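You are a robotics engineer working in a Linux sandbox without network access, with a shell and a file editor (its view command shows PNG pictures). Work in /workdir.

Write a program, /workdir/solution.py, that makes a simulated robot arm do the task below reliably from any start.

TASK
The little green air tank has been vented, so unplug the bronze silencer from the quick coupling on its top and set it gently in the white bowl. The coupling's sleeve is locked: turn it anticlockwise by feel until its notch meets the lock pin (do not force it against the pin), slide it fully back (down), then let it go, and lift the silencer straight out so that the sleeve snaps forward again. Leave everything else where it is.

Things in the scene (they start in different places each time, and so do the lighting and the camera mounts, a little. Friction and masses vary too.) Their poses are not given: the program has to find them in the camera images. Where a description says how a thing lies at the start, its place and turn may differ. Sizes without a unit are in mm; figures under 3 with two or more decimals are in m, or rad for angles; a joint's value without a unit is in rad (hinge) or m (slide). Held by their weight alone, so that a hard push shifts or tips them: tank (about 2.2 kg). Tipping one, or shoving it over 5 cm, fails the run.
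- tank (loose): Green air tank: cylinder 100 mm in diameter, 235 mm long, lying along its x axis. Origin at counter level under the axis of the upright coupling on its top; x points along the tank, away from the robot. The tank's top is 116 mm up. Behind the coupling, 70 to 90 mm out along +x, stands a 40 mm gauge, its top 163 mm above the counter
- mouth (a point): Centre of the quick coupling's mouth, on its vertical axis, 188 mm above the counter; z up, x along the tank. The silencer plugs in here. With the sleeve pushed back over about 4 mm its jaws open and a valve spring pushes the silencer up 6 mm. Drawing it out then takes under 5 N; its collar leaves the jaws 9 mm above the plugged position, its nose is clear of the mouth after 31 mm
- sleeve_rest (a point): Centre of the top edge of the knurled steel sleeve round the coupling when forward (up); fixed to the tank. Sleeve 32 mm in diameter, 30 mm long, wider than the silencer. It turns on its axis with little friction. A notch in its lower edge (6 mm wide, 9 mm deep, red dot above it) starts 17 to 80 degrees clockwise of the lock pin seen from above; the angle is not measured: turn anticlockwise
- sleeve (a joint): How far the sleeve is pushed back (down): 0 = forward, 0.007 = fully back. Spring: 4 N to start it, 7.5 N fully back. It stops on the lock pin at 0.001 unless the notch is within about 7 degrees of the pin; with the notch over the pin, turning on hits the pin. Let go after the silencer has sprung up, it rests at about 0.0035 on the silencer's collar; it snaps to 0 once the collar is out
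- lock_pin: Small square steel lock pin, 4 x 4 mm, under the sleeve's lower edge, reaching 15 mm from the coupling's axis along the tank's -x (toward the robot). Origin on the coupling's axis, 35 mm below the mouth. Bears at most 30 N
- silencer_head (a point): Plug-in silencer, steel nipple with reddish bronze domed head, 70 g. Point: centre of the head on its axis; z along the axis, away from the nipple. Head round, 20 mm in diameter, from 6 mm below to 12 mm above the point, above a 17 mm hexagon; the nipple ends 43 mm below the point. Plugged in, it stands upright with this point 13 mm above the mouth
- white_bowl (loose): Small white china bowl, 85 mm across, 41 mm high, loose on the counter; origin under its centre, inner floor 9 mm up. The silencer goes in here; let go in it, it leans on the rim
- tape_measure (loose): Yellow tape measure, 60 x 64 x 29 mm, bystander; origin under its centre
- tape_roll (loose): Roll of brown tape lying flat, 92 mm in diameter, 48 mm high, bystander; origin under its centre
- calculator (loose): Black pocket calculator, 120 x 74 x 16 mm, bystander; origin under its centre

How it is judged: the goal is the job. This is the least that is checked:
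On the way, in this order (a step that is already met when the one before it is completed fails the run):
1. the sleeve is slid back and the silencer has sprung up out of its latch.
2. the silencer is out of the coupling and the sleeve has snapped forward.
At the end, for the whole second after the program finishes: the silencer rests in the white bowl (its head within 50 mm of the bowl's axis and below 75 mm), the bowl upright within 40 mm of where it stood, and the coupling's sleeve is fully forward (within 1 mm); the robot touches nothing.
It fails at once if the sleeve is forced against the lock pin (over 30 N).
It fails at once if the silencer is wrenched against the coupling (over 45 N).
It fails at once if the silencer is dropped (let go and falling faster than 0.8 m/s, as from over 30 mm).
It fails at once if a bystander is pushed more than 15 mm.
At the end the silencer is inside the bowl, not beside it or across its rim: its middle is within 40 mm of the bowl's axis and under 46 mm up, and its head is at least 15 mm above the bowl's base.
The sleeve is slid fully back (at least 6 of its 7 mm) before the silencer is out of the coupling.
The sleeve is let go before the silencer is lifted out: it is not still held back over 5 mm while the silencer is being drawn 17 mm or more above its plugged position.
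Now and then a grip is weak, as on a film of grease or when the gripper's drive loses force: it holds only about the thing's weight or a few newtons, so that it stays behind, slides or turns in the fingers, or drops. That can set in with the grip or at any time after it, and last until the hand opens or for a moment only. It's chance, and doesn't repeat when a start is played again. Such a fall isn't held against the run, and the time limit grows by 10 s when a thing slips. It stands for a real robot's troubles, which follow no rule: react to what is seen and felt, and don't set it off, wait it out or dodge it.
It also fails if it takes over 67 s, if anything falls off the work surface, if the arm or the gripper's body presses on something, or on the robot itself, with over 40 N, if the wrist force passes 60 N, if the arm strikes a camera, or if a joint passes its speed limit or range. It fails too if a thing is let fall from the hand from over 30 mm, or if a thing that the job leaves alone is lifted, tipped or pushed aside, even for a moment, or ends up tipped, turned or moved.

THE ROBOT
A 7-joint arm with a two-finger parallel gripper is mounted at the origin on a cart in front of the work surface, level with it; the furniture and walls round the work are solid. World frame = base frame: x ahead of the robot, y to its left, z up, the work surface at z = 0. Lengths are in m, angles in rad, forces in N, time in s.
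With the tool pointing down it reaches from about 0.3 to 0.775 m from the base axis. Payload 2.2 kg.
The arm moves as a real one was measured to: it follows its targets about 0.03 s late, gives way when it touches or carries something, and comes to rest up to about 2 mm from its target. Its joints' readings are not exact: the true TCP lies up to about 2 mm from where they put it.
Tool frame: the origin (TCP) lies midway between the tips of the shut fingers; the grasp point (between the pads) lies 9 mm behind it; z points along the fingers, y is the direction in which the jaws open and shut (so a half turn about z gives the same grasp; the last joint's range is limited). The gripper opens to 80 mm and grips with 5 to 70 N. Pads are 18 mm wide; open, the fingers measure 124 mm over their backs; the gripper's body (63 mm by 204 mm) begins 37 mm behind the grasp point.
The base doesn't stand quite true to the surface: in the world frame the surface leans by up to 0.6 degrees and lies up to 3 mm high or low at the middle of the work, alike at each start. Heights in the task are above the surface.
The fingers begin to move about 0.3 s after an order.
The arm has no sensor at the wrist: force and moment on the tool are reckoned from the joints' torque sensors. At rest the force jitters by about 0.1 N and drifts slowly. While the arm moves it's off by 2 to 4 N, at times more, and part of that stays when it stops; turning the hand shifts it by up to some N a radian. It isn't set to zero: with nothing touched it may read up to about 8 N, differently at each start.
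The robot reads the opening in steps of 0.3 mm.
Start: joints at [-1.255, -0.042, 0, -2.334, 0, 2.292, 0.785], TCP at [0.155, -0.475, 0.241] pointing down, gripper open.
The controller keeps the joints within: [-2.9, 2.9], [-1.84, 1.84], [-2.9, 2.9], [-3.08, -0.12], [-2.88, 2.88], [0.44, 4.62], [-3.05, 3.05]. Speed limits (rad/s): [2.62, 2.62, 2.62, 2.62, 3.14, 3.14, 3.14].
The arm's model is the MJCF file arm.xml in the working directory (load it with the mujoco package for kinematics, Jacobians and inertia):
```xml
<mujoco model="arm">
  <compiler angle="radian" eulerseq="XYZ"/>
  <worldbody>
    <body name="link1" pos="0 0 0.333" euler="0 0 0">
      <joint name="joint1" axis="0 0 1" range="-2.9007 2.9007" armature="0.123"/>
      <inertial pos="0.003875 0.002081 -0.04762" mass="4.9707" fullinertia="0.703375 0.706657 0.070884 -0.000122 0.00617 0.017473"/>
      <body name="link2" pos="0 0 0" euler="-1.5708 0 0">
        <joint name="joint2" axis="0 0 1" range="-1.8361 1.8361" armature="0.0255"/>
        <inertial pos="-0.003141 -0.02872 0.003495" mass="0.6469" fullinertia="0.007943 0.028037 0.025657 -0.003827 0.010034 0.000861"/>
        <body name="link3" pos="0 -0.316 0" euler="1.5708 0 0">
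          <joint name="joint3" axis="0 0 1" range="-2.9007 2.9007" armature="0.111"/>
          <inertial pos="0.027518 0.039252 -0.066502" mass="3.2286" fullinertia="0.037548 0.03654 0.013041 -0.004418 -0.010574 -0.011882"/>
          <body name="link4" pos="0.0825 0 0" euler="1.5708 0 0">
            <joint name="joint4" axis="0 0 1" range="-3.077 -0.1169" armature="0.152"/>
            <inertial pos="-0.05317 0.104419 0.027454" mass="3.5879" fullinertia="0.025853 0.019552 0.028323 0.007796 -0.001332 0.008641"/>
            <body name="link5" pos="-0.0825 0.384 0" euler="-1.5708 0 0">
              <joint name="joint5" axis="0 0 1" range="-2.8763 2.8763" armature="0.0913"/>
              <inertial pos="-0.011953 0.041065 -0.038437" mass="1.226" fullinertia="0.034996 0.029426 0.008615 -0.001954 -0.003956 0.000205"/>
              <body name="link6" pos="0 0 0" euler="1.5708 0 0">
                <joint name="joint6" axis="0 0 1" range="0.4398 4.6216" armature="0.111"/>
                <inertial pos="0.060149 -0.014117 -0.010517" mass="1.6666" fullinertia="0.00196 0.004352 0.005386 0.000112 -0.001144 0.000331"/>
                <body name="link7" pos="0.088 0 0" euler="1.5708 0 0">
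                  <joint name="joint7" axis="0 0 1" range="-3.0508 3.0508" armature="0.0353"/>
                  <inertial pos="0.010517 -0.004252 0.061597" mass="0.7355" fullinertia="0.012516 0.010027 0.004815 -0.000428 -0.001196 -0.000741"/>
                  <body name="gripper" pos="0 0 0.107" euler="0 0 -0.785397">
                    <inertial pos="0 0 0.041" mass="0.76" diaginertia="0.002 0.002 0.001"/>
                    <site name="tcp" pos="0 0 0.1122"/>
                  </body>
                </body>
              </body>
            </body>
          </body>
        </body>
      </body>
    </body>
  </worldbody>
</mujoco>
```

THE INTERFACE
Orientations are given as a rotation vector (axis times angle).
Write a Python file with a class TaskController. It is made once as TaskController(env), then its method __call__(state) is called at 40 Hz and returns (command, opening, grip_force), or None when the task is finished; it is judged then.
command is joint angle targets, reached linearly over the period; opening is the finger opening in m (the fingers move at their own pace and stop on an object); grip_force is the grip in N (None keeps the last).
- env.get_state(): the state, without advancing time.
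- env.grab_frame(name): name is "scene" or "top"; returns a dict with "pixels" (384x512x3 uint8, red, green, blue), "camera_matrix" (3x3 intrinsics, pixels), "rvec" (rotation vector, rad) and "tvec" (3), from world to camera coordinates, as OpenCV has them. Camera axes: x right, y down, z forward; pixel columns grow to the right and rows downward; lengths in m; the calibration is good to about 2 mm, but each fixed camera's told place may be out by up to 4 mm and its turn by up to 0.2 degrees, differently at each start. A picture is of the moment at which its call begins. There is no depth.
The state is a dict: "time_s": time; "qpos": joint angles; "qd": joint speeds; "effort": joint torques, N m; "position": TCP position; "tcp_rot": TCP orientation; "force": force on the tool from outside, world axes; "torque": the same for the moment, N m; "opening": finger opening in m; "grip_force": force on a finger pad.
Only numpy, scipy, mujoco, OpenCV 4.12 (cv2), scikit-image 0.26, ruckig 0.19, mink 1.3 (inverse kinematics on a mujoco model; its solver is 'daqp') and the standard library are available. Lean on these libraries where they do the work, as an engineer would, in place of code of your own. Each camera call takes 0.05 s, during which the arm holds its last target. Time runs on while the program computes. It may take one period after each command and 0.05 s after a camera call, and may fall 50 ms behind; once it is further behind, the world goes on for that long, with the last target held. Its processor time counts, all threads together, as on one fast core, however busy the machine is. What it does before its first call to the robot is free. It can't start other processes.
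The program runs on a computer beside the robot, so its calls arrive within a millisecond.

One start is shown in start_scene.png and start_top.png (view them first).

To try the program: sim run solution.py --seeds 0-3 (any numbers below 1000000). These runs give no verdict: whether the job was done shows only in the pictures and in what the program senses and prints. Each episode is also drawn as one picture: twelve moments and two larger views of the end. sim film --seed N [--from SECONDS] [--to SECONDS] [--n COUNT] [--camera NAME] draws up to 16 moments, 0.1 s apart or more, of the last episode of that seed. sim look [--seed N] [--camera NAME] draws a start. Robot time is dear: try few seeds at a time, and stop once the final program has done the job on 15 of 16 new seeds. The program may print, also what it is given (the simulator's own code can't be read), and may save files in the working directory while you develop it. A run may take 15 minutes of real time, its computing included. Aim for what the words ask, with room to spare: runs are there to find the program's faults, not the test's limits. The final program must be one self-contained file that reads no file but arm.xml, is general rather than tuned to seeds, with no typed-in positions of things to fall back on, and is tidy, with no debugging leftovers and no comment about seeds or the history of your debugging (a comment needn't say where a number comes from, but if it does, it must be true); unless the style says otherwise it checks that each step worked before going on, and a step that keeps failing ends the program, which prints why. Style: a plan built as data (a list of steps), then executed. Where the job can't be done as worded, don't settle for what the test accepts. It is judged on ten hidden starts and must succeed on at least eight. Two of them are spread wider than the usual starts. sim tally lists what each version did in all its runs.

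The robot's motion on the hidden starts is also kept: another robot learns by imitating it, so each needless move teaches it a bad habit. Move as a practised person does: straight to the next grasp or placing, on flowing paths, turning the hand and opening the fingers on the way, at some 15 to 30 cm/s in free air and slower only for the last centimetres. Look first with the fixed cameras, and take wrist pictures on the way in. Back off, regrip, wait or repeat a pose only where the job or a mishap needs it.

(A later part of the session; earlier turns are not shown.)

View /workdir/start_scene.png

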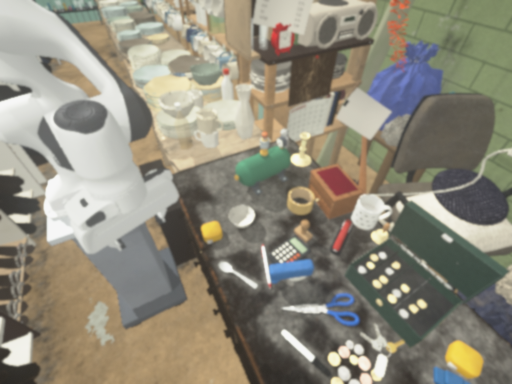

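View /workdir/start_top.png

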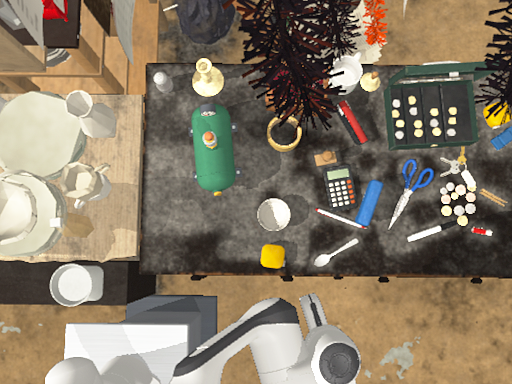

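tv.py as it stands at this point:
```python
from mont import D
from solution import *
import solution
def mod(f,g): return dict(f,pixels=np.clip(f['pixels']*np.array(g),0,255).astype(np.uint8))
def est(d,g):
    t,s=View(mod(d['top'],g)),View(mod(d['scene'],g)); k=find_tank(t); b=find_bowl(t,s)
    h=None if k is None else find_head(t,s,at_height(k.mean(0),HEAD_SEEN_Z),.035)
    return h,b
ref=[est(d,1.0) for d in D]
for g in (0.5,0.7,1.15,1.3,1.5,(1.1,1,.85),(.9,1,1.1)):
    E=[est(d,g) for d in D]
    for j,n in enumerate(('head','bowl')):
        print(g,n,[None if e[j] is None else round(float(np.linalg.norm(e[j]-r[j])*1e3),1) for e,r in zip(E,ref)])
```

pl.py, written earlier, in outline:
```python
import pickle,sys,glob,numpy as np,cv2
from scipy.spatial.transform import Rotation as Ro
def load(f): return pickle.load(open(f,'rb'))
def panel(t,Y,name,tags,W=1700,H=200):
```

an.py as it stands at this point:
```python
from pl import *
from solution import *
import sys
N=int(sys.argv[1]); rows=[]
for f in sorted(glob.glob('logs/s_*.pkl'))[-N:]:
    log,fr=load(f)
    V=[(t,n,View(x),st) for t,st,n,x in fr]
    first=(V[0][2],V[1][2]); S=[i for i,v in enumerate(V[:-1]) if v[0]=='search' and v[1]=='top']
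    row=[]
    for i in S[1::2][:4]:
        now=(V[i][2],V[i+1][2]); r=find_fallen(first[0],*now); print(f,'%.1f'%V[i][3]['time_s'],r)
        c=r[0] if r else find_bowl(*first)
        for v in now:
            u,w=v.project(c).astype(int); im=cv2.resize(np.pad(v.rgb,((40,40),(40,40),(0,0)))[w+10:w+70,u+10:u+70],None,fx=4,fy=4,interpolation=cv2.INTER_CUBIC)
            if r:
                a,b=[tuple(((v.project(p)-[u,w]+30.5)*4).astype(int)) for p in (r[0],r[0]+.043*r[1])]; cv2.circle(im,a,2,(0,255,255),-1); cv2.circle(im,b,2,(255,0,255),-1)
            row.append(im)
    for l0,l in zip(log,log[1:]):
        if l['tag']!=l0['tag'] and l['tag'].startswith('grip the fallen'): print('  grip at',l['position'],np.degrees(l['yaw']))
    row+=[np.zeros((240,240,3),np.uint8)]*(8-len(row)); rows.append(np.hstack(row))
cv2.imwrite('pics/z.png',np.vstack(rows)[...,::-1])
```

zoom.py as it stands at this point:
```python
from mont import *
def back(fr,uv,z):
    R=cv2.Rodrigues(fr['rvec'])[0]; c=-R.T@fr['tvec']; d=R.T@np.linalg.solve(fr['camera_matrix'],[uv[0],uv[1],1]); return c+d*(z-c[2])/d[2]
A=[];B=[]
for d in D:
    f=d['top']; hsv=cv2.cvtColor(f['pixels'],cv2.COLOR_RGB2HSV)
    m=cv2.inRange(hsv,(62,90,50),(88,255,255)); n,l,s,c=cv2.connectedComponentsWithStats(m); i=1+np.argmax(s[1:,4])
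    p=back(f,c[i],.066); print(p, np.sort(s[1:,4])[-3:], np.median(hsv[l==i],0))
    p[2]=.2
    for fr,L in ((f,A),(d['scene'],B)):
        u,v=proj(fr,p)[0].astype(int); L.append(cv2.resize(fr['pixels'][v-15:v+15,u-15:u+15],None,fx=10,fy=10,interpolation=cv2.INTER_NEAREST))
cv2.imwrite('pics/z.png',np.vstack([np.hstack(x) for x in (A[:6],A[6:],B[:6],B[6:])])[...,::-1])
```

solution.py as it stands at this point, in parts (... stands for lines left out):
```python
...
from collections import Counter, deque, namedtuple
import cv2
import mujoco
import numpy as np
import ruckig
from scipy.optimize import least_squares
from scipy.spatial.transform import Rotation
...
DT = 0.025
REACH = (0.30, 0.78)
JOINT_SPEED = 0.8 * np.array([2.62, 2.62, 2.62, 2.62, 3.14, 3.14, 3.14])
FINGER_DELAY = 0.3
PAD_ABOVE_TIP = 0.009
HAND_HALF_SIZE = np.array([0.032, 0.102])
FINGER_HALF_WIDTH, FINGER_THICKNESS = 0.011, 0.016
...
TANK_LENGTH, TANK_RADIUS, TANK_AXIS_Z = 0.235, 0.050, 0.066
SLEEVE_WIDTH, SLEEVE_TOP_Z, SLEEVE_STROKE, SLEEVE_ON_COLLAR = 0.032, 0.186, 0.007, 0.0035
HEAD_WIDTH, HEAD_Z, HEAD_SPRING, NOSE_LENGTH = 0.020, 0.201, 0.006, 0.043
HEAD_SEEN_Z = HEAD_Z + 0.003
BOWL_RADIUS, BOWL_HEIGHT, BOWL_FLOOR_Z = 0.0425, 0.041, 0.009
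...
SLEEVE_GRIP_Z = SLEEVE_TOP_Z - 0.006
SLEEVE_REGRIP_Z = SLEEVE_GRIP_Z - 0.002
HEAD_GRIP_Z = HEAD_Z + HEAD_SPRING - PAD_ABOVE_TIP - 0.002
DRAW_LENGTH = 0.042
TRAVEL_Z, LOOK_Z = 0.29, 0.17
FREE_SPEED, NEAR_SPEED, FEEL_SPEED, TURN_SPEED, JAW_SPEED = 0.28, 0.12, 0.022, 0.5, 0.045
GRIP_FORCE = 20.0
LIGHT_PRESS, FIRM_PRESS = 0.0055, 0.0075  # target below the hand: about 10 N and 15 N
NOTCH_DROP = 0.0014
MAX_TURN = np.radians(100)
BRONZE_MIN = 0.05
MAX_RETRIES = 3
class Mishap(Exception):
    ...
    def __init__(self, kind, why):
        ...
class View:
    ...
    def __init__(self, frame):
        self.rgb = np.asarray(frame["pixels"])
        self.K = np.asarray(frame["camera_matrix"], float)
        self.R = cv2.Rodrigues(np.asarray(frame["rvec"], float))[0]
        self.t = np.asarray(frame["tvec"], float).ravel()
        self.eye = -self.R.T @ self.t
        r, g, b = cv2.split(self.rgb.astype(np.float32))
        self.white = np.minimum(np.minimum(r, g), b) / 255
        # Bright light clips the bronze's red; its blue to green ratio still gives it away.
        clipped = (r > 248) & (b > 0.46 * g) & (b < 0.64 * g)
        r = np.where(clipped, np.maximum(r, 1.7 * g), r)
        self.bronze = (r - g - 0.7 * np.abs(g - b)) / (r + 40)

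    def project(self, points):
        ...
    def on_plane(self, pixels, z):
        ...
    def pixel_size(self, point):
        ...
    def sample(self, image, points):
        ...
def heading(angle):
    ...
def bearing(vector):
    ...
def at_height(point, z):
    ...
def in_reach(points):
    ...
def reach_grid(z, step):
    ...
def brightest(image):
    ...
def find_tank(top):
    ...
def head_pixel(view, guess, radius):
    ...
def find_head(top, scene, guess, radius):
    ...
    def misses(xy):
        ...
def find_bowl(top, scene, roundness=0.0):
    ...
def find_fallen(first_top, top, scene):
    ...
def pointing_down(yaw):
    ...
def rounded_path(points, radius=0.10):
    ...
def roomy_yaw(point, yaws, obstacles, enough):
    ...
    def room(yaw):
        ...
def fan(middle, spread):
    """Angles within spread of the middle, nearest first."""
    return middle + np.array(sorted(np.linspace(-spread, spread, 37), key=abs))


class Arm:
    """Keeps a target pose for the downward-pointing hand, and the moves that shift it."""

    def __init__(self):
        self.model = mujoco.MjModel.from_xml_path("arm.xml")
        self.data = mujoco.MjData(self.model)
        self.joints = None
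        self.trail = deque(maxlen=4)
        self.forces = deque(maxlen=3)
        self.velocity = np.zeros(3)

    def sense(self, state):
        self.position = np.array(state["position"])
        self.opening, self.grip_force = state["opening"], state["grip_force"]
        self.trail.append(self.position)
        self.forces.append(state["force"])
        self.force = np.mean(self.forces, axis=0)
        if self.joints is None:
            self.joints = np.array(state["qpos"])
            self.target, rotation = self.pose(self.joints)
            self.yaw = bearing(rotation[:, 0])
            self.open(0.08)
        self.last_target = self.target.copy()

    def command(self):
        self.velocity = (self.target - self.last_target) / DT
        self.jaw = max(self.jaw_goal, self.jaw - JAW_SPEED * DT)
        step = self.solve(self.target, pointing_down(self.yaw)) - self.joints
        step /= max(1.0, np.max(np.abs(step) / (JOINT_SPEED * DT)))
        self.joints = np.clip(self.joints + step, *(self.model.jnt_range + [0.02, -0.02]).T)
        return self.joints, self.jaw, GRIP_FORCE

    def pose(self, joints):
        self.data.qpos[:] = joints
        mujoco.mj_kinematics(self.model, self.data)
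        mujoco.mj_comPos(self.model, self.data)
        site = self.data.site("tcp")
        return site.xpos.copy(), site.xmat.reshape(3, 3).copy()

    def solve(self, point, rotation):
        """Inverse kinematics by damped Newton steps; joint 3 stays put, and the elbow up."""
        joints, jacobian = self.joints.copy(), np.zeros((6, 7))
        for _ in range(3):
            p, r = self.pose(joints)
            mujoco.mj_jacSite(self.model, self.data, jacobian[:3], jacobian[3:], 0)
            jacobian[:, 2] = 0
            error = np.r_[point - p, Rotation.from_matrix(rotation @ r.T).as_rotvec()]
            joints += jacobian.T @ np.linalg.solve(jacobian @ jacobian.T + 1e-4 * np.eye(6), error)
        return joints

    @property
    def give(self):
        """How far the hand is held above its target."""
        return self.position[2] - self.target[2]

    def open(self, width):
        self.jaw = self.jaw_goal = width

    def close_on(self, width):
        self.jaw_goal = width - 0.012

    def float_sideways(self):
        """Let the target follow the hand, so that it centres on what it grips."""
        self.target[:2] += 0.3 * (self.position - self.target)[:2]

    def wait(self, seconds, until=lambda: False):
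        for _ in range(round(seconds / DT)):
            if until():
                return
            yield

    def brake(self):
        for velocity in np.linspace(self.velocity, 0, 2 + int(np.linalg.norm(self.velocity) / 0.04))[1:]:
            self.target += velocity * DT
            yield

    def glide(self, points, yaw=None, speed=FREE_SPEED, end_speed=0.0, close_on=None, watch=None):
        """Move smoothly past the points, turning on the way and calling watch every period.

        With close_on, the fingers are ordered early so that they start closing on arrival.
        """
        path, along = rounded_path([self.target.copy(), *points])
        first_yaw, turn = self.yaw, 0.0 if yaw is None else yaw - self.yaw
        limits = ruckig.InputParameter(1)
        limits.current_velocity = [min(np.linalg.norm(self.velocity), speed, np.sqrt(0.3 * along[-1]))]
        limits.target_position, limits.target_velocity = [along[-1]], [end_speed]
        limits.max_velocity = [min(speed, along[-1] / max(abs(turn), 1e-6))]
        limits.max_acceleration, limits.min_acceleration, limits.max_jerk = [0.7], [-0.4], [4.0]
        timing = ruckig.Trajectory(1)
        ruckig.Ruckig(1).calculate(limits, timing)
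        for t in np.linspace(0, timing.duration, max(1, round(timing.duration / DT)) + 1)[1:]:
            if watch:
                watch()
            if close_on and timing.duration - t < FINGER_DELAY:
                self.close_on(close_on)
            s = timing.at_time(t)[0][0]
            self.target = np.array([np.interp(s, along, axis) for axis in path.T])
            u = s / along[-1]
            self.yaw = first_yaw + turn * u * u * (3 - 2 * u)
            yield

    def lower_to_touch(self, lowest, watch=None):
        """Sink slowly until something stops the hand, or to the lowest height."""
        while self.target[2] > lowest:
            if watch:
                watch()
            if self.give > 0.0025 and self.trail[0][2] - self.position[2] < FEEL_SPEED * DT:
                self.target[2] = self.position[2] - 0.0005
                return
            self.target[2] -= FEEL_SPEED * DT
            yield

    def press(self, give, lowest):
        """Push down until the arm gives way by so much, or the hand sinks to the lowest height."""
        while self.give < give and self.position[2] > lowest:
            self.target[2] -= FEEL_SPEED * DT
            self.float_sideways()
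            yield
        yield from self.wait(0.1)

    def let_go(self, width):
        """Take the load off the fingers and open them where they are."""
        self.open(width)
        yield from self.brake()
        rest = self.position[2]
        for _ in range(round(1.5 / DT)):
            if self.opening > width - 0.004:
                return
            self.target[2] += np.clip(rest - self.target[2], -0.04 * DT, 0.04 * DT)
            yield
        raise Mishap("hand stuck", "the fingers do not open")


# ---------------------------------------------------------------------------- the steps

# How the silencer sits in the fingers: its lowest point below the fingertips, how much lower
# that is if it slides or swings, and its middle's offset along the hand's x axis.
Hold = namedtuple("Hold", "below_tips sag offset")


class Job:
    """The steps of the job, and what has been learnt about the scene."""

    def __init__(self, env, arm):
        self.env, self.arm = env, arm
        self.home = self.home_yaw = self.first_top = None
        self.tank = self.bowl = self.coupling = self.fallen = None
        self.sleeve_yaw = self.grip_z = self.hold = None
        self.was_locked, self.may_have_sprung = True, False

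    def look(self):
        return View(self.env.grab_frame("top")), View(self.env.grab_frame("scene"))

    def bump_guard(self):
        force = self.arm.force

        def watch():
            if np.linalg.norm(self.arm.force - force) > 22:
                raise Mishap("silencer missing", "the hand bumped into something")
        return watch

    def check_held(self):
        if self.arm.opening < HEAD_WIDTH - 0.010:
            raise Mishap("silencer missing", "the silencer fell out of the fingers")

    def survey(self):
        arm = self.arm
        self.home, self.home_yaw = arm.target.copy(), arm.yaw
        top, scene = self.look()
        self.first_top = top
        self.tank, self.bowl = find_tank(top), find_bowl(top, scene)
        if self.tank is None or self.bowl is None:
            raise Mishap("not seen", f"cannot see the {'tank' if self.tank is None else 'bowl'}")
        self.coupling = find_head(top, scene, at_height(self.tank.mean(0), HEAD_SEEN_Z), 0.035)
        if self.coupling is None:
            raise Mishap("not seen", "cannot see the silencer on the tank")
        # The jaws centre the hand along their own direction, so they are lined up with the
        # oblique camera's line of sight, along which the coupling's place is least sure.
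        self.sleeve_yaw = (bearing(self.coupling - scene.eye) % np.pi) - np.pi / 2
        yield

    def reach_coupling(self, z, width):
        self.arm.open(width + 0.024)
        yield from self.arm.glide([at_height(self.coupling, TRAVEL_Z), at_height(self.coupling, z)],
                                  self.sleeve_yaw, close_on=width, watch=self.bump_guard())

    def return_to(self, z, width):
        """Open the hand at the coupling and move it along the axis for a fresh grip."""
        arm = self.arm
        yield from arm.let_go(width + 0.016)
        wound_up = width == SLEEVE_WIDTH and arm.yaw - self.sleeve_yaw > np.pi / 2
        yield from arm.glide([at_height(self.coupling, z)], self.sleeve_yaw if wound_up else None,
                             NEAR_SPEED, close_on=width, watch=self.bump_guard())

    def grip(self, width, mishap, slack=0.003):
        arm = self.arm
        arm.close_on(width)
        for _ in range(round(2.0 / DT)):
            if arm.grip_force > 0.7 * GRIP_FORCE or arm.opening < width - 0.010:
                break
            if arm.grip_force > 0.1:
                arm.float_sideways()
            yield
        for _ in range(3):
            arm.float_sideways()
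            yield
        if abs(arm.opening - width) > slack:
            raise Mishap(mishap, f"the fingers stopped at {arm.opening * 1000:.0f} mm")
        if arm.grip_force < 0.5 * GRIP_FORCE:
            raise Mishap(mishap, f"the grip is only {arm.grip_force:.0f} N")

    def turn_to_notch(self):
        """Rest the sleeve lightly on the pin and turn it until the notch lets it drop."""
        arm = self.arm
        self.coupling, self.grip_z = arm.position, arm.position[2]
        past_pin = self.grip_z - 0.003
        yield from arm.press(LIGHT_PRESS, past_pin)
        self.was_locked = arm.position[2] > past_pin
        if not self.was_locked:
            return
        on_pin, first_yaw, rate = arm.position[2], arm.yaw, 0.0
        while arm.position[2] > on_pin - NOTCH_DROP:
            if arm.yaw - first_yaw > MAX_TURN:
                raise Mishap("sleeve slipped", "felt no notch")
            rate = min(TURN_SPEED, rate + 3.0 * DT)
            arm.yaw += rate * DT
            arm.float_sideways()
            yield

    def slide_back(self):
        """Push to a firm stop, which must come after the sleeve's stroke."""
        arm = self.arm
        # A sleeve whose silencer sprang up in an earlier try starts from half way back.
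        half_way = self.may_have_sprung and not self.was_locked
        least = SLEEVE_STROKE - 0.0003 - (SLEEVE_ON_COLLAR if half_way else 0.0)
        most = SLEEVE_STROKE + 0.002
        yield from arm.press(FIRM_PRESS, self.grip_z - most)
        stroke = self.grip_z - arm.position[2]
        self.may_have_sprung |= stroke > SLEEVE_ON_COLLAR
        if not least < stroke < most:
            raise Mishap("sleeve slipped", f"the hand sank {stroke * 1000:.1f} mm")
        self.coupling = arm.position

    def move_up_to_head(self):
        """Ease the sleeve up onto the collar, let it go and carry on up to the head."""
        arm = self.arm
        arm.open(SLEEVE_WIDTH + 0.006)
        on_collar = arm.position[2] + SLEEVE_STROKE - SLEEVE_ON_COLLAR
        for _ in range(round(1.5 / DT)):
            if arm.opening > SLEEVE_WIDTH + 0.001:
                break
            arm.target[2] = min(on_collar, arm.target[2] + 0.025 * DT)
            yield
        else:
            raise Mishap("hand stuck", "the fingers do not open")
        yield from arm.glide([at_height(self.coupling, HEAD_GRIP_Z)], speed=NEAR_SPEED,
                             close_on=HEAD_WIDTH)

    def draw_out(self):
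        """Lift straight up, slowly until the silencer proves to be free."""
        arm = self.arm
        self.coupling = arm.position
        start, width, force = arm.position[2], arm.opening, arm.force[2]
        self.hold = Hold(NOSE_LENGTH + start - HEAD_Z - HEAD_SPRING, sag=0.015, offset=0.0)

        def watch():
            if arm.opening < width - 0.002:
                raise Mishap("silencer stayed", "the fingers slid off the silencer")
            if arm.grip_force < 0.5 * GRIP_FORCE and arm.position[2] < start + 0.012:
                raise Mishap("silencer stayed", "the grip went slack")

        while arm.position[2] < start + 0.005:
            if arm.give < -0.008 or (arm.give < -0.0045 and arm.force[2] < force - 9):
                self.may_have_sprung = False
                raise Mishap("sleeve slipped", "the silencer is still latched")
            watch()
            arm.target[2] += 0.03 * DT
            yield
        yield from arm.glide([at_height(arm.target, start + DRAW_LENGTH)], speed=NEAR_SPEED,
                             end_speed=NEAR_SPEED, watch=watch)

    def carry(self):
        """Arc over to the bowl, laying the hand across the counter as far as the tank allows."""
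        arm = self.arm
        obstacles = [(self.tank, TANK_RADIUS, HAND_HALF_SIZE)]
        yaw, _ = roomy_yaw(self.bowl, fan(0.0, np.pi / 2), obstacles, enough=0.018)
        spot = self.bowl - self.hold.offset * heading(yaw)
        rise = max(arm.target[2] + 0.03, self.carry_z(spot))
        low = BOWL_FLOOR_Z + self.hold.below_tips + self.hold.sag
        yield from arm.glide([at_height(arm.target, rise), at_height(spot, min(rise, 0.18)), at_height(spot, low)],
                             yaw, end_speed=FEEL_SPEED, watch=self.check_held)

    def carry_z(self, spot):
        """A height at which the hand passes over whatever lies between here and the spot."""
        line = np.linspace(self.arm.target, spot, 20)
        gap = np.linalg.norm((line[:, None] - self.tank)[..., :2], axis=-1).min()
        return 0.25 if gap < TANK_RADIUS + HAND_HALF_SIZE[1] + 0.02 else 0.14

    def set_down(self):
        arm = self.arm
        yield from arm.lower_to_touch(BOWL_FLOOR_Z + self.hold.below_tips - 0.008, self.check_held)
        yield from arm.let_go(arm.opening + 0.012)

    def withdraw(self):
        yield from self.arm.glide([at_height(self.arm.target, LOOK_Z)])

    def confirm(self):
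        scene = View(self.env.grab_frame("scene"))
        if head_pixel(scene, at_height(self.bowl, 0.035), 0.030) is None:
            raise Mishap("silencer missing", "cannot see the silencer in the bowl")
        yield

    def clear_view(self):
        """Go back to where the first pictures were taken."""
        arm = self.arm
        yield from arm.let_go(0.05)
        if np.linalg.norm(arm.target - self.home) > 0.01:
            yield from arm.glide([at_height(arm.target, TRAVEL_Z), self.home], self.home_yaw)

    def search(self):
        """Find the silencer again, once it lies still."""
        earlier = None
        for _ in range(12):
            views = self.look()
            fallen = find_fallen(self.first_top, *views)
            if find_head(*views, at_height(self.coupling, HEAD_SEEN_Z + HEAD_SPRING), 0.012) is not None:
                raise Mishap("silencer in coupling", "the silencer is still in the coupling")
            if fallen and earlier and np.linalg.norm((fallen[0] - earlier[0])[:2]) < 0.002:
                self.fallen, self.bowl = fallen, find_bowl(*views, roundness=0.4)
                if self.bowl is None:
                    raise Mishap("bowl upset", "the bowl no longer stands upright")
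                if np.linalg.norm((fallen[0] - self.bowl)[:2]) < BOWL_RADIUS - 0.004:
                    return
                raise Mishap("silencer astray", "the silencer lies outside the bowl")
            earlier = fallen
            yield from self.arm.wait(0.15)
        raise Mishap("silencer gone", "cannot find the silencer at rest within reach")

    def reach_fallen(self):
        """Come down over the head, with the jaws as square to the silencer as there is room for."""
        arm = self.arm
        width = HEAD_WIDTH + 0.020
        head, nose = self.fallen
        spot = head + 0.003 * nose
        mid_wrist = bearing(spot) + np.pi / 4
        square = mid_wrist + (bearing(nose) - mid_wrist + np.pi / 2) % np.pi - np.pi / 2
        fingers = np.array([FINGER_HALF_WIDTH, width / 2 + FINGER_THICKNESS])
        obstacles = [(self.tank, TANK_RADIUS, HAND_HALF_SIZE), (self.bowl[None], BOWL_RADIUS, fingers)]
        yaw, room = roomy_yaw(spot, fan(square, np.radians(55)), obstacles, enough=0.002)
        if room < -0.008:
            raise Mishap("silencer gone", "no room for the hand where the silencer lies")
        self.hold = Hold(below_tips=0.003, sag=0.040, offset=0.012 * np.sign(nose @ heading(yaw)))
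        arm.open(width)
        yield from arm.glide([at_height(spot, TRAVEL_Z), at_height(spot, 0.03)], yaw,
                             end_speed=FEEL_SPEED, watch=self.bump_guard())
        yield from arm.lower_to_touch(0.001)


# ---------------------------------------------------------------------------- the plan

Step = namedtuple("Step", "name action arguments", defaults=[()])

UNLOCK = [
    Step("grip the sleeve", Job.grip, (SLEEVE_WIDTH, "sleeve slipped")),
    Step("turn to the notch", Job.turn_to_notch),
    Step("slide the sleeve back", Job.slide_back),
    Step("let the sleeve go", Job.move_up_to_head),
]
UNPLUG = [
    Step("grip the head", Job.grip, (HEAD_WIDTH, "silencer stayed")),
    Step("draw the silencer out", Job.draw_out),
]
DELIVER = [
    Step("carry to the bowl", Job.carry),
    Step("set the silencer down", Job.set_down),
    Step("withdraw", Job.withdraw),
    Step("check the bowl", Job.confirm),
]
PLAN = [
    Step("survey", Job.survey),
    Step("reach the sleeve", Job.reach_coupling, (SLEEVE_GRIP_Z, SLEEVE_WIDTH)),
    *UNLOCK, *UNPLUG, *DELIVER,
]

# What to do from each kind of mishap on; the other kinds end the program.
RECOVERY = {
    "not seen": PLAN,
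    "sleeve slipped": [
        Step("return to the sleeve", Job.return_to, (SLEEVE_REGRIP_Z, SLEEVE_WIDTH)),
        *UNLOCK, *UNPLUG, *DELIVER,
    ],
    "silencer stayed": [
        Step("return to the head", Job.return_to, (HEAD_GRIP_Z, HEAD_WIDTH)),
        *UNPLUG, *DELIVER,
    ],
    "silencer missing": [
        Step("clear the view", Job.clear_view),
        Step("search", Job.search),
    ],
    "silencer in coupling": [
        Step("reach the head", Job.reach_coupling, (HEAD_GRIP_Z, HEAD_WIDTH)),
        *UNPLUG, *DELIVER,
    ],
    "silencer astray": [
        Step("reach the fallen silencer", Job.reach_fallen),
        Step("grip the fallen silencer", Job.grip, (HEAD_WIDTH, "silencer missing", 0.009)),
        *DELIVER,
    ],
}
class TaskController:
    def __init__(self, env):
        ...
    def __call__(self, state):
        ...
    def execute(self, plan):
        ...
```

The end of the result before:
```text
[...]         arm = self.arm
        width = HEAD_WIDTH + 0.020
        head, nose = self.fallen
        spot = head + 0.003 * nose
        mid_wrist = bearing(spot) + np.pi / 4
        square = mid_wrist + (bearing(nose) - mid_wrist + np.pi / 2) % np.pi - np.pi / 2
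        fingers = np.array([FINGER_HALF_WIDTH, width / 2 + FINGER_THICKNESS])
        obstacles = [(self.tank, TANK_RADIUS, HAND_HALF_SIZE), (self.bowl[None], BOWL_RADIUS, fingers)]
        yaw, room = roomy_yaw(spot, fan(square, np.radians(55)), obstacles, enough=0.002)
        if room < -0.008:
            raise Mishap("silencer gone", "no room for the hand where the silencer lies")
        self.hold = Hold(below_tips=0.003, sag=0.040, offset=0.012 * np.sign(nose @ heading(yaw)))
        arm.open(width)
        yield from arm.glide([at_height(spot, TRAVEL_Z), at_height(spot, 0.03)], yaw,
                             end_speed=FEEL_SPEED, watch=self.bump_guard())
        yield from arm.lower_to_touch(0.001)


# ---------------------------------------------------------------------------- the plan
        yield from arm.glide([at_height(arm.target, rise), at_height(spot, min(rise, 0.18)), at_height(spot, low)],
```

```bash
cd /workdir; python - <<'E'
s=open('solution.py').read()
def rep(a,b):
    global s
    assert s.count(a)==1,a
    s=s.replace(a,b)
rep("clipped = (r > 248)","clipped = (r > r.max() - 8)")
rep('''    def grip(self, width, mishap, slack=0.003):
        arm = self.arm
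        arm.close_on(width)
        for _ in range(round(2.0 / DT)):
            if arm.grip_force > 0.7 * GRIP_FORCE or arm.opening < width - 0.010:
                break
''','''    def grip(self, width, if_missed, if_slack, tolerance=0.003):
        """Close the fingers gently, letting the hand centre itself on what they meet."""
        arm = self.arm
        arm.close_on(width)
        openings = deque([np.inf], maxlen=6)
        for _ in range(round(2.0 / DT)):
            openings.append(arm.opening)
            stopped = arm.opening < width + tolerance and openings[0] - arm.opening < 0.0002
            if stopped or arm.grip_force > 0.7 * GRIP_FORCE:
                break
''')
rep('''> slack:
            raise Mishap(mishap,''','''> tolerance:
            raise Mishap(if_missed,''')
rep('Mishap(mishap, f"the grip is','Mishap(if_slack, f"the grip is')
rep('(SLEEVE_WIDTH, "sleeve slipped")','(SLEEVE_WIDTH, "sleeve slipped", "sleeve slipped")')
rep('(HEAD_WIDTH, "silencer stayed")','(HEAD_WIDTH, "silencer missing", "silencer stayed")')
rep('(HEAD_WIDTH, "silencer missing", 0.009)','\n             (HEAD_WIDTH, "silencer missing", "silencer missing", 0.009)')
s=s.replace('Job.grip, \n','Job.grip,\n')
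rep('''        yield from arm.glide([at_height(arm.target, rise), at_height(spot, min(rise, 0.18)), at_height(spot, low)],
                             yaw, end_speed=FEEL_SPEED, watch=self.check_held)
''','''        path = [at_height(arm.target, rise), at_height(spot, min(rise, 0.18)), at_height(spot, low)]
        yield from arm.glide(path, yaw, end_speed=FEEL_SPEED, watch=self.check_held)
''')
open('solution.py','w').write(s)
E
python tv.py | grep head | tail -3
cat > an3.py <<'E'
from pl import *
from solution import *
rows=[]
F=sorted(glob.glob('logs/s_*.pkl'))
for f in F[:4]+F[-2:]:
    log,fr=load(f); t0,s0,t1,s1=[View(fr[i][3]) for i in (0,1,-2,-1)]
    k=find_tank(t0); h=find_head(t0,s0,at_height(k.mean(0),.204),.035); p=head_pixel(s0,h,.02); u,w=p.round().astype(int)
    # sub-pixel shift of the sleeve's lower edge (steel above brass) in the scene camera
    def edge(v):
        c=v.rgb[w+6:w+17,u-1:u+3].astype(float); y=((c[...,0]-c[...,2])/c.sum(-1)).mean(1); y=(y-y[:3].min())/(y.max()-y[:3].min()); i=np.argmax(y>.5); return i-(y[i]-.5)/(y[i]-y[i-1])
    per=np.linalg.norm(s0.project(h)-s0.project(h+[0,0,.001]))
    print(f,'sleeve edge shift mm %.1f'%((edge(s1)-edge(s0))/per))
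    ims=[cv2.resize(v.rgb[w-8:w+24,u-12:u+12],None,fx=8,fy=8,interpolation=cv2.INTER_CUBIC) for v in (s0,s1)]
    d=cv2.absdiff(s0.rgb,s1.rgb)[120:280,170:340]
    rows.append(np.hstack(ims+[cv2.resize(np.clip(d*3.0,0,255).astype(np.uint8),(272,256))]))
cv2.imwrite('pics/z.png',np.vstack([np.hstack(rows[i:i+2]) for i in (0,2,4)])[...,::-1])
E
python an3.py
```

View /workdir/pics/z.png

```text
1.5 head [2.9, 3.3, 3.5, 3.4, 3.7, 3.4, 2.1, 3.9, 2.4, 4.2, 5.1, 3.5]
(1.1, 1, 0.85) head [0.3, 0.1, 0.2, 0.5, 0.3, 0.5, 0.7, 0.1, 0.5, 0.2, 0.2, 0.0]
(0.9, 1, 1.1) head [0.1, 0.2, 0.2, 0.3, 0.3, 0.2, 0.2, 0.6, 0.1, 0.5, 0.0, 0.0]
logs/s_1799215794.94.pkl sleeve edge shift mm -34.3
logs/s_1799215800.14.pkl sleeve edge shift mm -2.9
logs/s_1799215800.23.pkl sleeve edge shift mm -32.1
logs/s_1799215812.96.pkl sleeve edge shift mm -36.6
logs/s_1799216412.24.pkl sleeve edge shift mm -32.0
logs/s_1799216508.19.pkl sleeve edge shift mm -35.8
```

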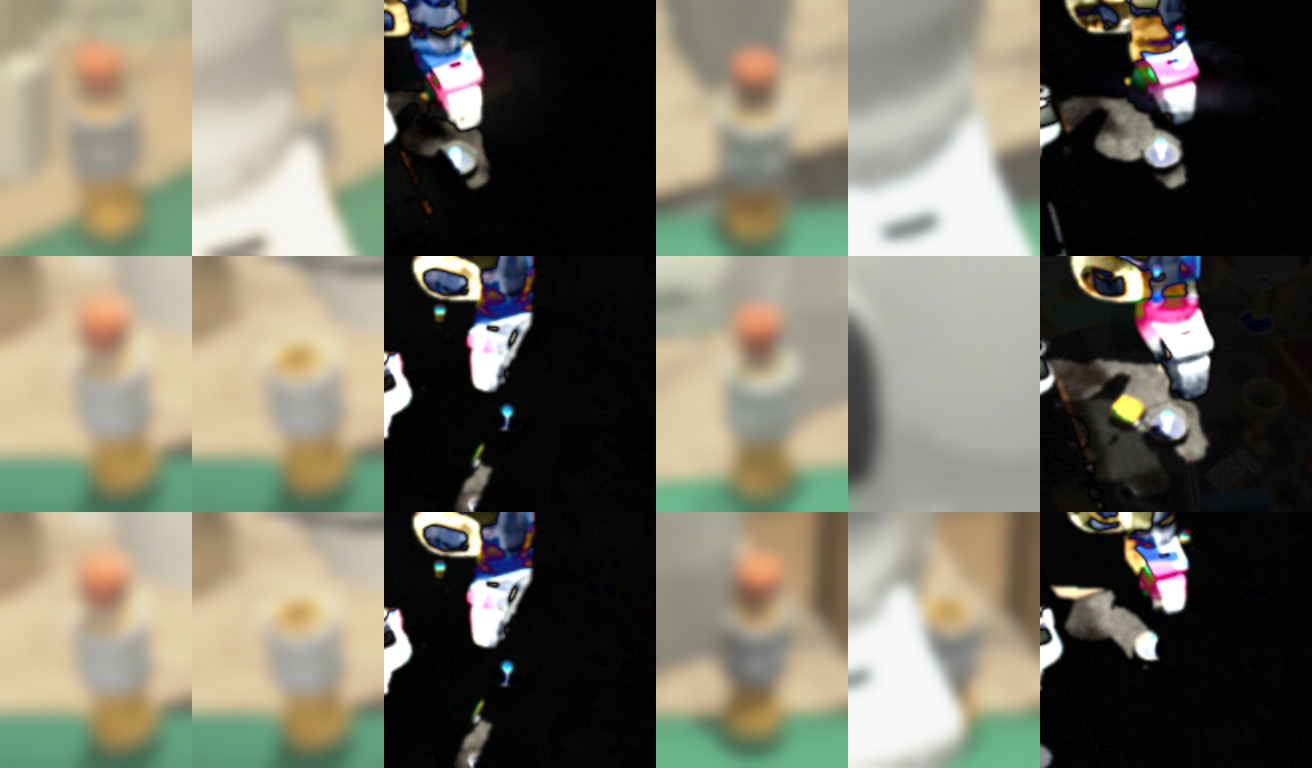

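```bash
cd /workdir; cat > an3.py <<'E'
from pl import *
from solution import *
for f in sorted(glob.glob('logs/s_*.pkl')):
    log,fr=load(f); S=[i for i,v in enumerate(fr[:-1]) if v[0]=='search' and v[2]=='top' and v[1]['time_s']>5]
    if not S: continue
    t0,s0,t1,s1=[View(fr[i][3]) for i in (0,1,S[0],S[0]+1)]
    k=find_tank(t0); h=find_head(t0,s0,at_height(k.mean(0),.204),.035); p=head_pixel(s0,h,.02)
    off=p-s0.project(h); zs=np.arange(.168,.128,-.0005)
    def edge(v):
        uv=(v.project(np.array([at_height(h,z) for z in zs]))+off).astype(np.float32)
        c=np.mean([cv2.remap(v.rgb.astype(np.float32),uv[None,:,0]+d,uv[None,:,1],cv2.INTER_CUBIC)[0] for d in (-1,0,1)],0)
        y=(c[:,0]-c[:,2])/c.sum(1); y=(y-y.min())/(y.max()-y.min()); i=np.argmax(y>.5); return np.interp(.5,y[i-1:i+1],zs[i-1:i+1])
    print(f,'sleeve lower edge moved %.2f mm'%((edge(s1)-edge(s0))*1e3),'tank moved %.1f mm'%(np.linalg.norm(find_tank(t1).mean(0)-k.mean(0))*1e3))
E
python an3.py; sim run solution.py --seeds 100-107
```

```text
logs/s_1799215936.57.pkl sleeve lower edge moved -0.37 mm tank moved 0.0 mm
logs/s_1799215938.82.pkl sleeve lower edge moved 0.03 mm tank moved 0.5 mm
logs/s_1799215939.47.pkl sleeve lower edge moved -0.07 mm tank moved 0.3 mm
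logs/s_1799215988.75.pkl sleeve lower edge moved -0.02 mm tank moved 0.0 mm
logs/s_1799216087.42.pkl sleeve lower edge moved 0.05 mm tank moved 0.0 mm
logs/s_1799216090.47.pkl sleeve lower edge moved -0.37 mm tank moved 0.4 mm
logs/s_1799216095.37.pkl sleeve lower edge moved -0.02 mm tank moved 0.1 mm
logs/s_1799216110.43.pkl sleeve lower edge moved -0.03 mm tank moved 0.1 mm
logs/s_1799216290.07.pkl sleeve lower edge moved 0.01 mm tank moved 0.0 mm
logs/s_1799216294.02.pkl sleeve lower edge moved 0.07 mm tank moved 0.3 mm
logs/s_1799216307.49.pkl sleeve lower edge moved -0.04 mm tank moved 0.0 mm
seed 100: ran (14.05 s)
  peaks (forces smoothed over 0.04 s; joint_speed as a share of its limit): {'wrist_N': 14.9, 'joint_speed': 0.22}
  printed:
    Done: the silencer is in the bowl.
seed 101: ran (13.1 s)
  peaks (forces smoothed over 0.04 s; joint_speed as a share of its limit): {'wrist_N': 15.56, 'joint_speed': 0.23}
  printed:
    Done: the silencer is in the bowl.
seed 102: ran (14.0 s)
  peaks (forces smoothed over 0.04 s; joint_speed as a share of its limit): {'wrist_N': 15.56, 'joint_speed': 0.28}
  printed:
    Done: the silencer is in the bowl.
seed 103: ran (12.85 s)
  peaks (forces smoothed over 0.04 s; joint_speed as a share of its limit): {'wrist_N': 14.41, 'joint_speed': 0.25}
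  printed:
    Done: the silencer is in the bowl.
seed 104: ran (12.1 s)
  peaks (forces smoothed over 0.04 s; joint_speed as a share of its limit): {'wrist_N': 17.8, 'joint_speed': 0.27}
  printed:
    Done: the silencer is in the bowl.
seed 105: ran (13.77 s)
  peaks (forces smoothed over 0.04 s; joint_speed as a share of its limit): {'wrist_N': 18.02, 'joint_speed': 0.27}
  printed:
    Done: the silencer is in the bowl.
seed 106: ran (13.42 s)
  peaks (forces smoothed over 0.04 s; joint_speed as a share of its limit): {'wrist_N': 14.65, 'joint_speed': 0.25}
  printed:
    Done: the silencer is in the bowl.
seed 107: ran (13.8 s)
  peaks (forces smoothed over 0.04 s; joint_speed as a share of its limit): {'wrist_N': 14.85, 'joint_speed': 0.23}
  printed:
    Done: the silencer is in the bowl.
seed 100 drawn, picture: /workdir/pics/film_50_100.png
seed 101 drawn, picture: /workdir/pics/film_50_101.png
seed 102 drawn, picture: /workdir/pics/film_50_102.png
seed 103 drawn, picture: /workdir/pics/film_50_103.png
seed 104 drawn, picture: /workdir/pics/film_50_104.png
seed 105 drawn, picture: /workdir/pics/film_50_105.png
seed 106 drawn, picture: /workdir/pics/film_50_106.png
seed 107 drawn, picture: /workdir/pics/film_50_107.png
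8 run
```

```bash
cd /workdir; sim run solution.py --seeds 108-115 | grep -v drawn; python - <<'E'
import cv2,glob,numpy as np
ims=[]
for s in range(100,116):
    im=cv2.imread(sorted(glob.glob(f'pics/film_*_{s}.png'))[-1])
    c=cv2.resize(im[675+120:675+330,600+200:600+400],None,fx=2.3,fy=2.3,interpolation=cv2.INTER_CUBIC)
    c=np.clip(c*1.5,0,255).astype(np.uint8); cv2.putText(c,str(s),(5,22),0,.8,(0,255,255),2); ims.append(c)
cv2.imwrite('pics/z.png',np.vstack([np.hstack(ims[i:i+4]) for i in range(0,16,4)]))
E
```

View /workdir/pics/z.png

```text
seed 108: ran (15.02 s)
  peaks (forces smoothed over 0.04 s; joint_speed as a share of its limit): {'wrist_N': 17.6, 'joint_speed': 0.37}
  printed:
    draw the silencer out: the grip went slack
    Done: the silencer is in the bowl.
seed 109: ran (12.87 s)
  peaks (forces smoothed over 0.04 s; joint_speed as a share of its limit): {'wrist_N': 14.89, 'joint_speed': 0.23}
  printed:
    Done: the silencer is in the bowl.
seed 110: ran (13.37 s)
  peaks (forces smoothed over 0.04 s; joint_speed as a share of its limit): {'wrist_N': 15.25, 'joint_speed': 0.23}
  printed:
    Done: the silencer is in the bowl.
seed 111: ran (12.5 s)
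  peaks (forces smoothed over 0.04 s; joint_speed as a share of its limit): {'wrist_N': 15.22, 'joint_speed': 0.25}
  printed:
    Done: the silencer is in the bowl.
seed 112: ran (13.72 s)
  peaks (forces smoothed over 0.04 s; joint_speed as a share of its limit): {'wrist_N': 16.59, 'joint_speed': 0.25}
  printed:
    Done: the silencer is in the bowl.
seed 113: ran (14.35 s)
  peaks (forces smoothed over 0.04 s; joint_speed as a share of its limit): {'wrist_N': 15.43, 'joint_speed': 0.23}
  printed:
    Done: the silencer is in the bowl.
seed 114: ran (14.15 s)
  peaks (forces smoothed over 0.04 s; joint_speed as a share of its limit): {'wrist_N': 18.6, 'joint_speed': 0.26}
  printed:
    Done: the silencer is in the bowl.
seed 115: ran (13.12 s)
  peaks (forces smoothed over 0.04 s; joint_speed as a share of its limit): {'wrist_N': 16.05, 'joint_speed': 0.23}
  printed:
    Done: the silencer is in the bowl.
8 run
```

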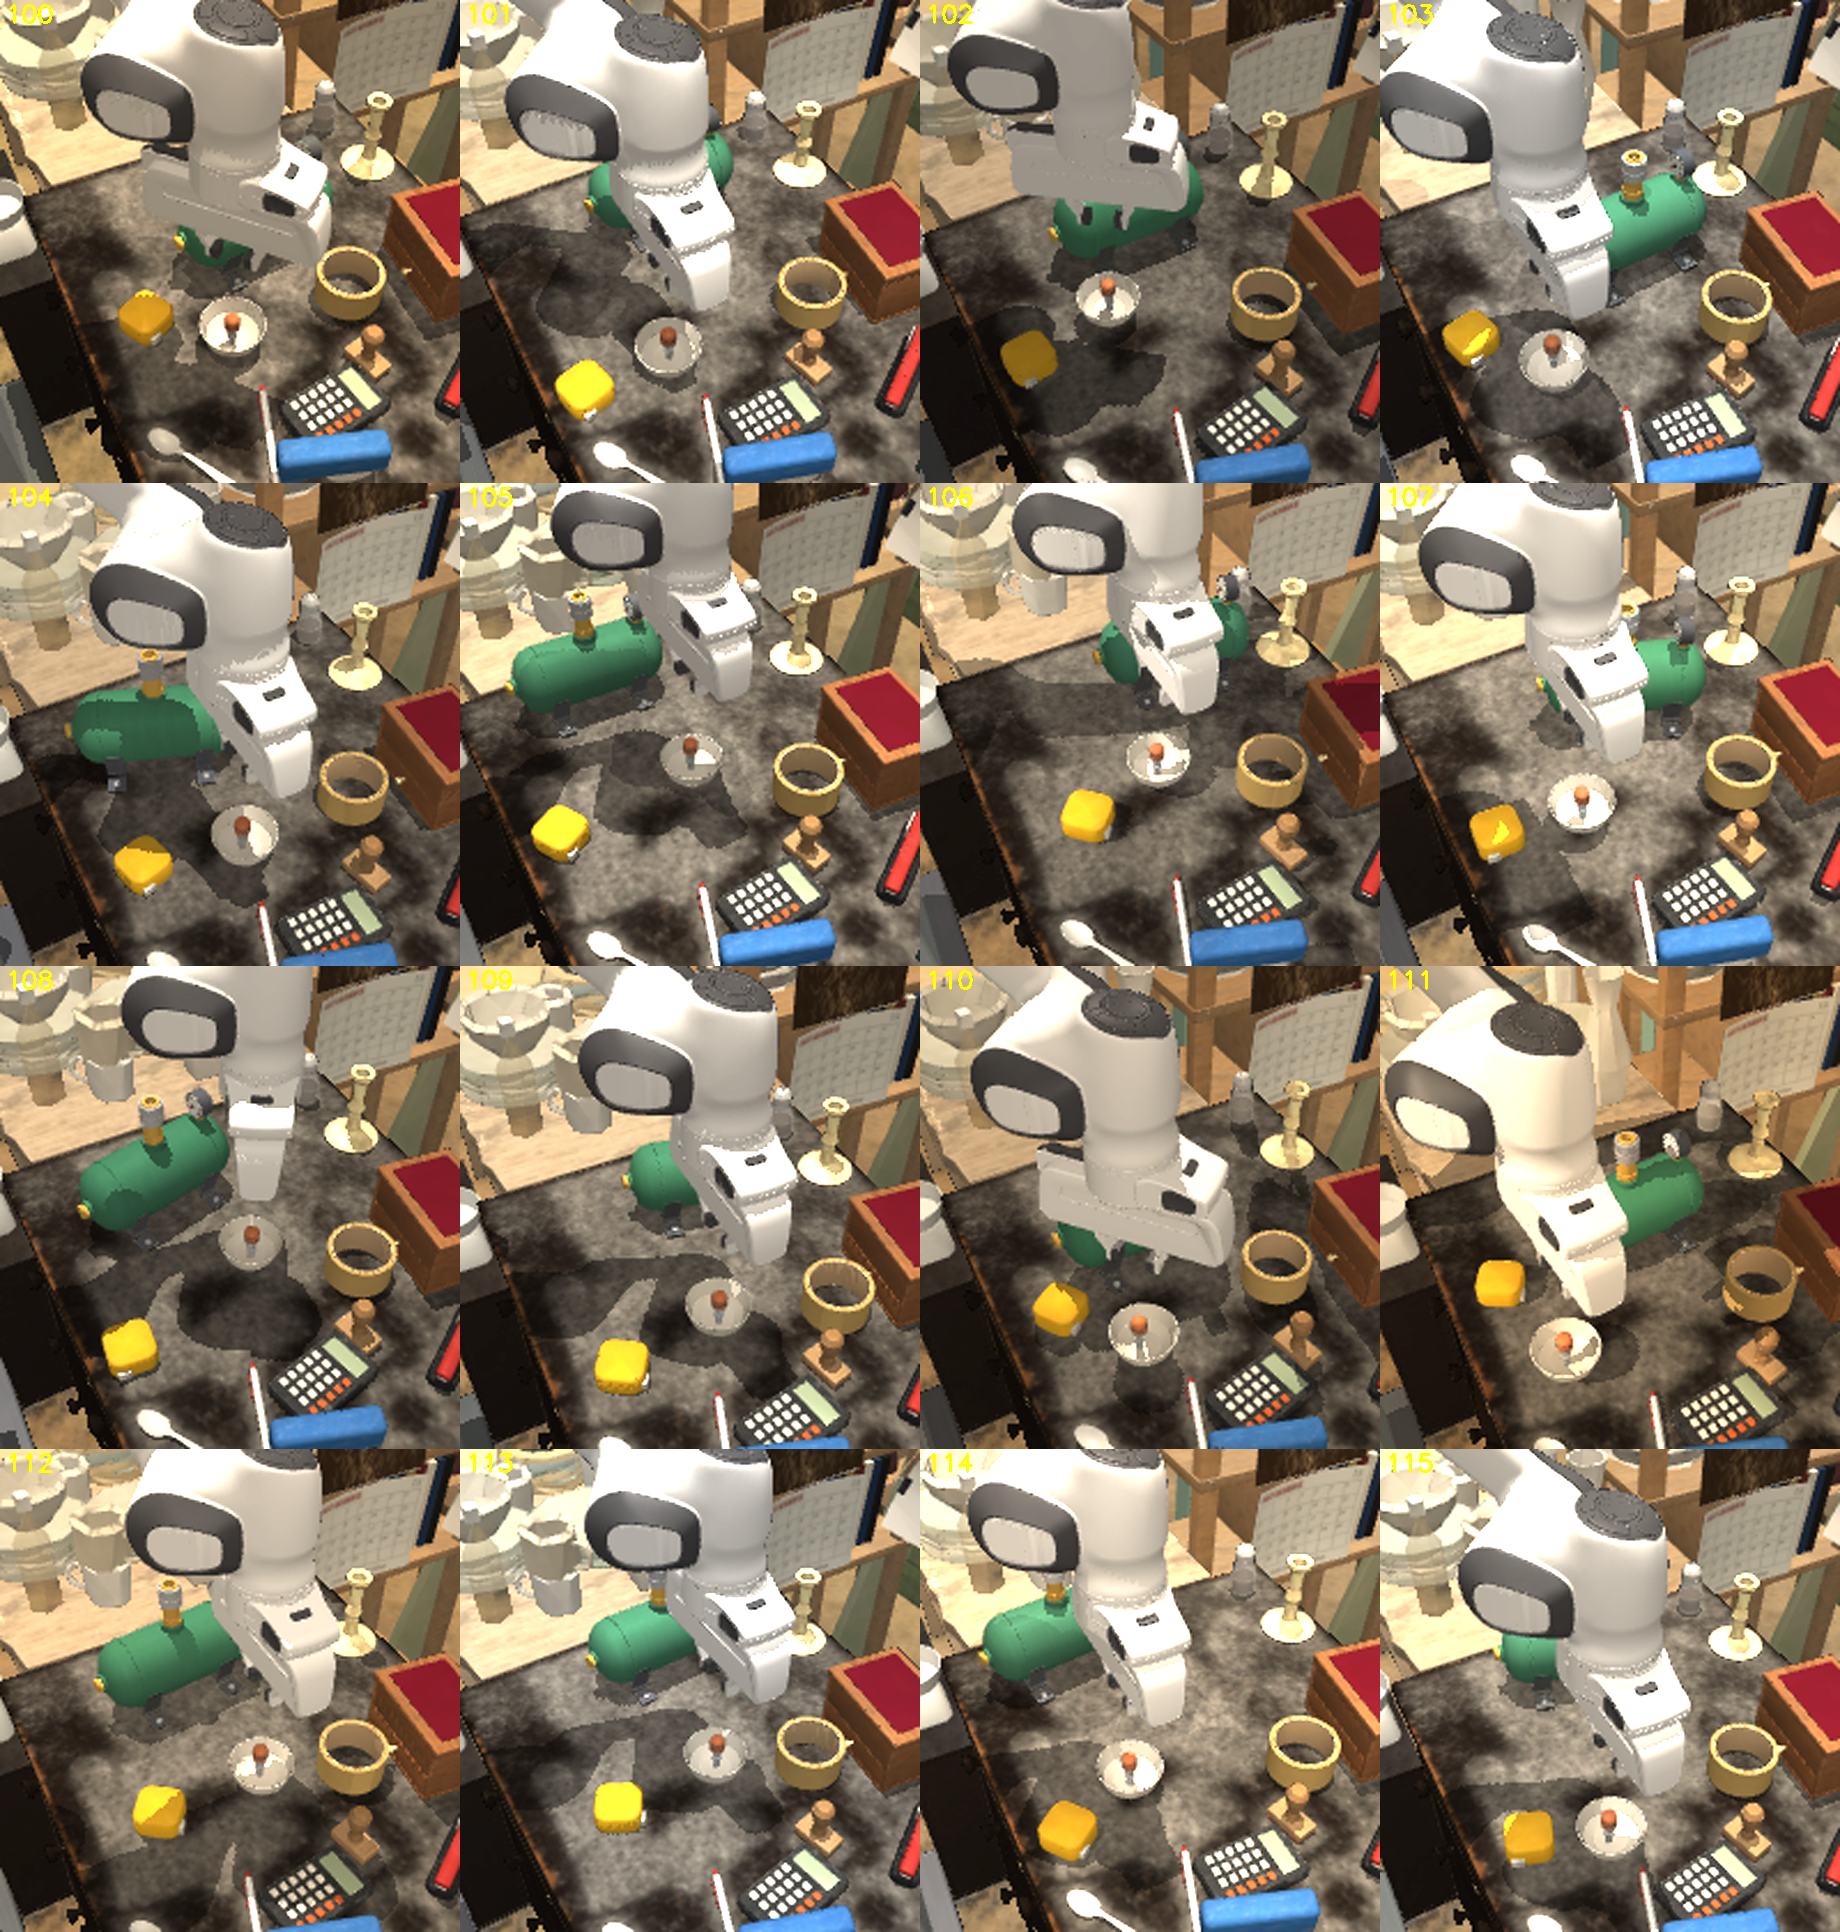

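```bash
cd /workdir; sim tally solution.py; mkdir -p scratch; mv an*.py e?.py e?.txt t_*.py inj_*.txt base.txt logger.txt dev.py grab.py mont.py pl.py tv.py vis.py zoom.py data logs scratch/; rm -rf __pycache__; grep -niE "seed|debug|pickle|open\(['\"]" solution.py; wc -l solution.py; ls
```

```text
versions 1-1: 12 runs
version 2, e1.py: 1 runs, on seeds 0; peak wrist force 20 N, highest fall 0 mm, largest shift of a thing to be left alone 0 mm
version 3, e2.py: 3 runs, on seeds 0-2; peak wrist force 20 N, highest fall 0 mm, largest shift of a thing to be left alone 0 mm
version 4, e3.py: 7 runs, on seeds 3-9; peak wrist force 5 N, highest fall 0 mm, largest shift of a thing to be left alone 0 mm
version 5, dev.py: 4 runs, on seeds 10-13; peak wrist force 20 N, highest fall 0 mm, largest shift of a thing to be left alone 0 mm
version 6, t_drop.py: 4 runs, on seeds 14-17; peak wrist force 18 N, highest fall 187 mm, largest shift of a thing to be left alone 24 mm
version 7, t_drop.py: 4 runs, on seeds 14-17; peak wrist force 18 N, highest fall 186 mm, largest shift of a thing to be left alone 40 mm
version 8, t_drop.py: 3 runs, on seeds 18-20; peak wrist force 19 N, highest fall 192 mm, largest shift of a thing to be left alone 5 mm
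version 9, t_a.py: 1 runs, on seeds 12; peak wrist force 15 N, highest fall 0 mm, largest shift of a thing to be left alone 0 mm
version 10, t_b.py: 1 runs, on seeds 10; peak wrist force 17 N, highest fall 0 mm, largest shift of a thing to be left alone 0 mm
version 11, t_c.py: 1 runs, on seeds 11; peak wrist force 21 N, highest fall 0 mm, largest shift of a thing to be left alone 0 mm
version 12, t_d.py: 1 runs, on seeds 21; peak wrist force 16 N, highest fall 0 mm, largest shift of a thing to be left alone 0 mm
version 13, solution.py as it stands: 16 runs, on seeds 100-115; peak wrist force 19 N, highest fall 1 mm, largest shift of a thing to be left alone 1 mm
703 solution.py
arm.xml
pics
scratch
solution.py
start_scene.png
start_top.png
```

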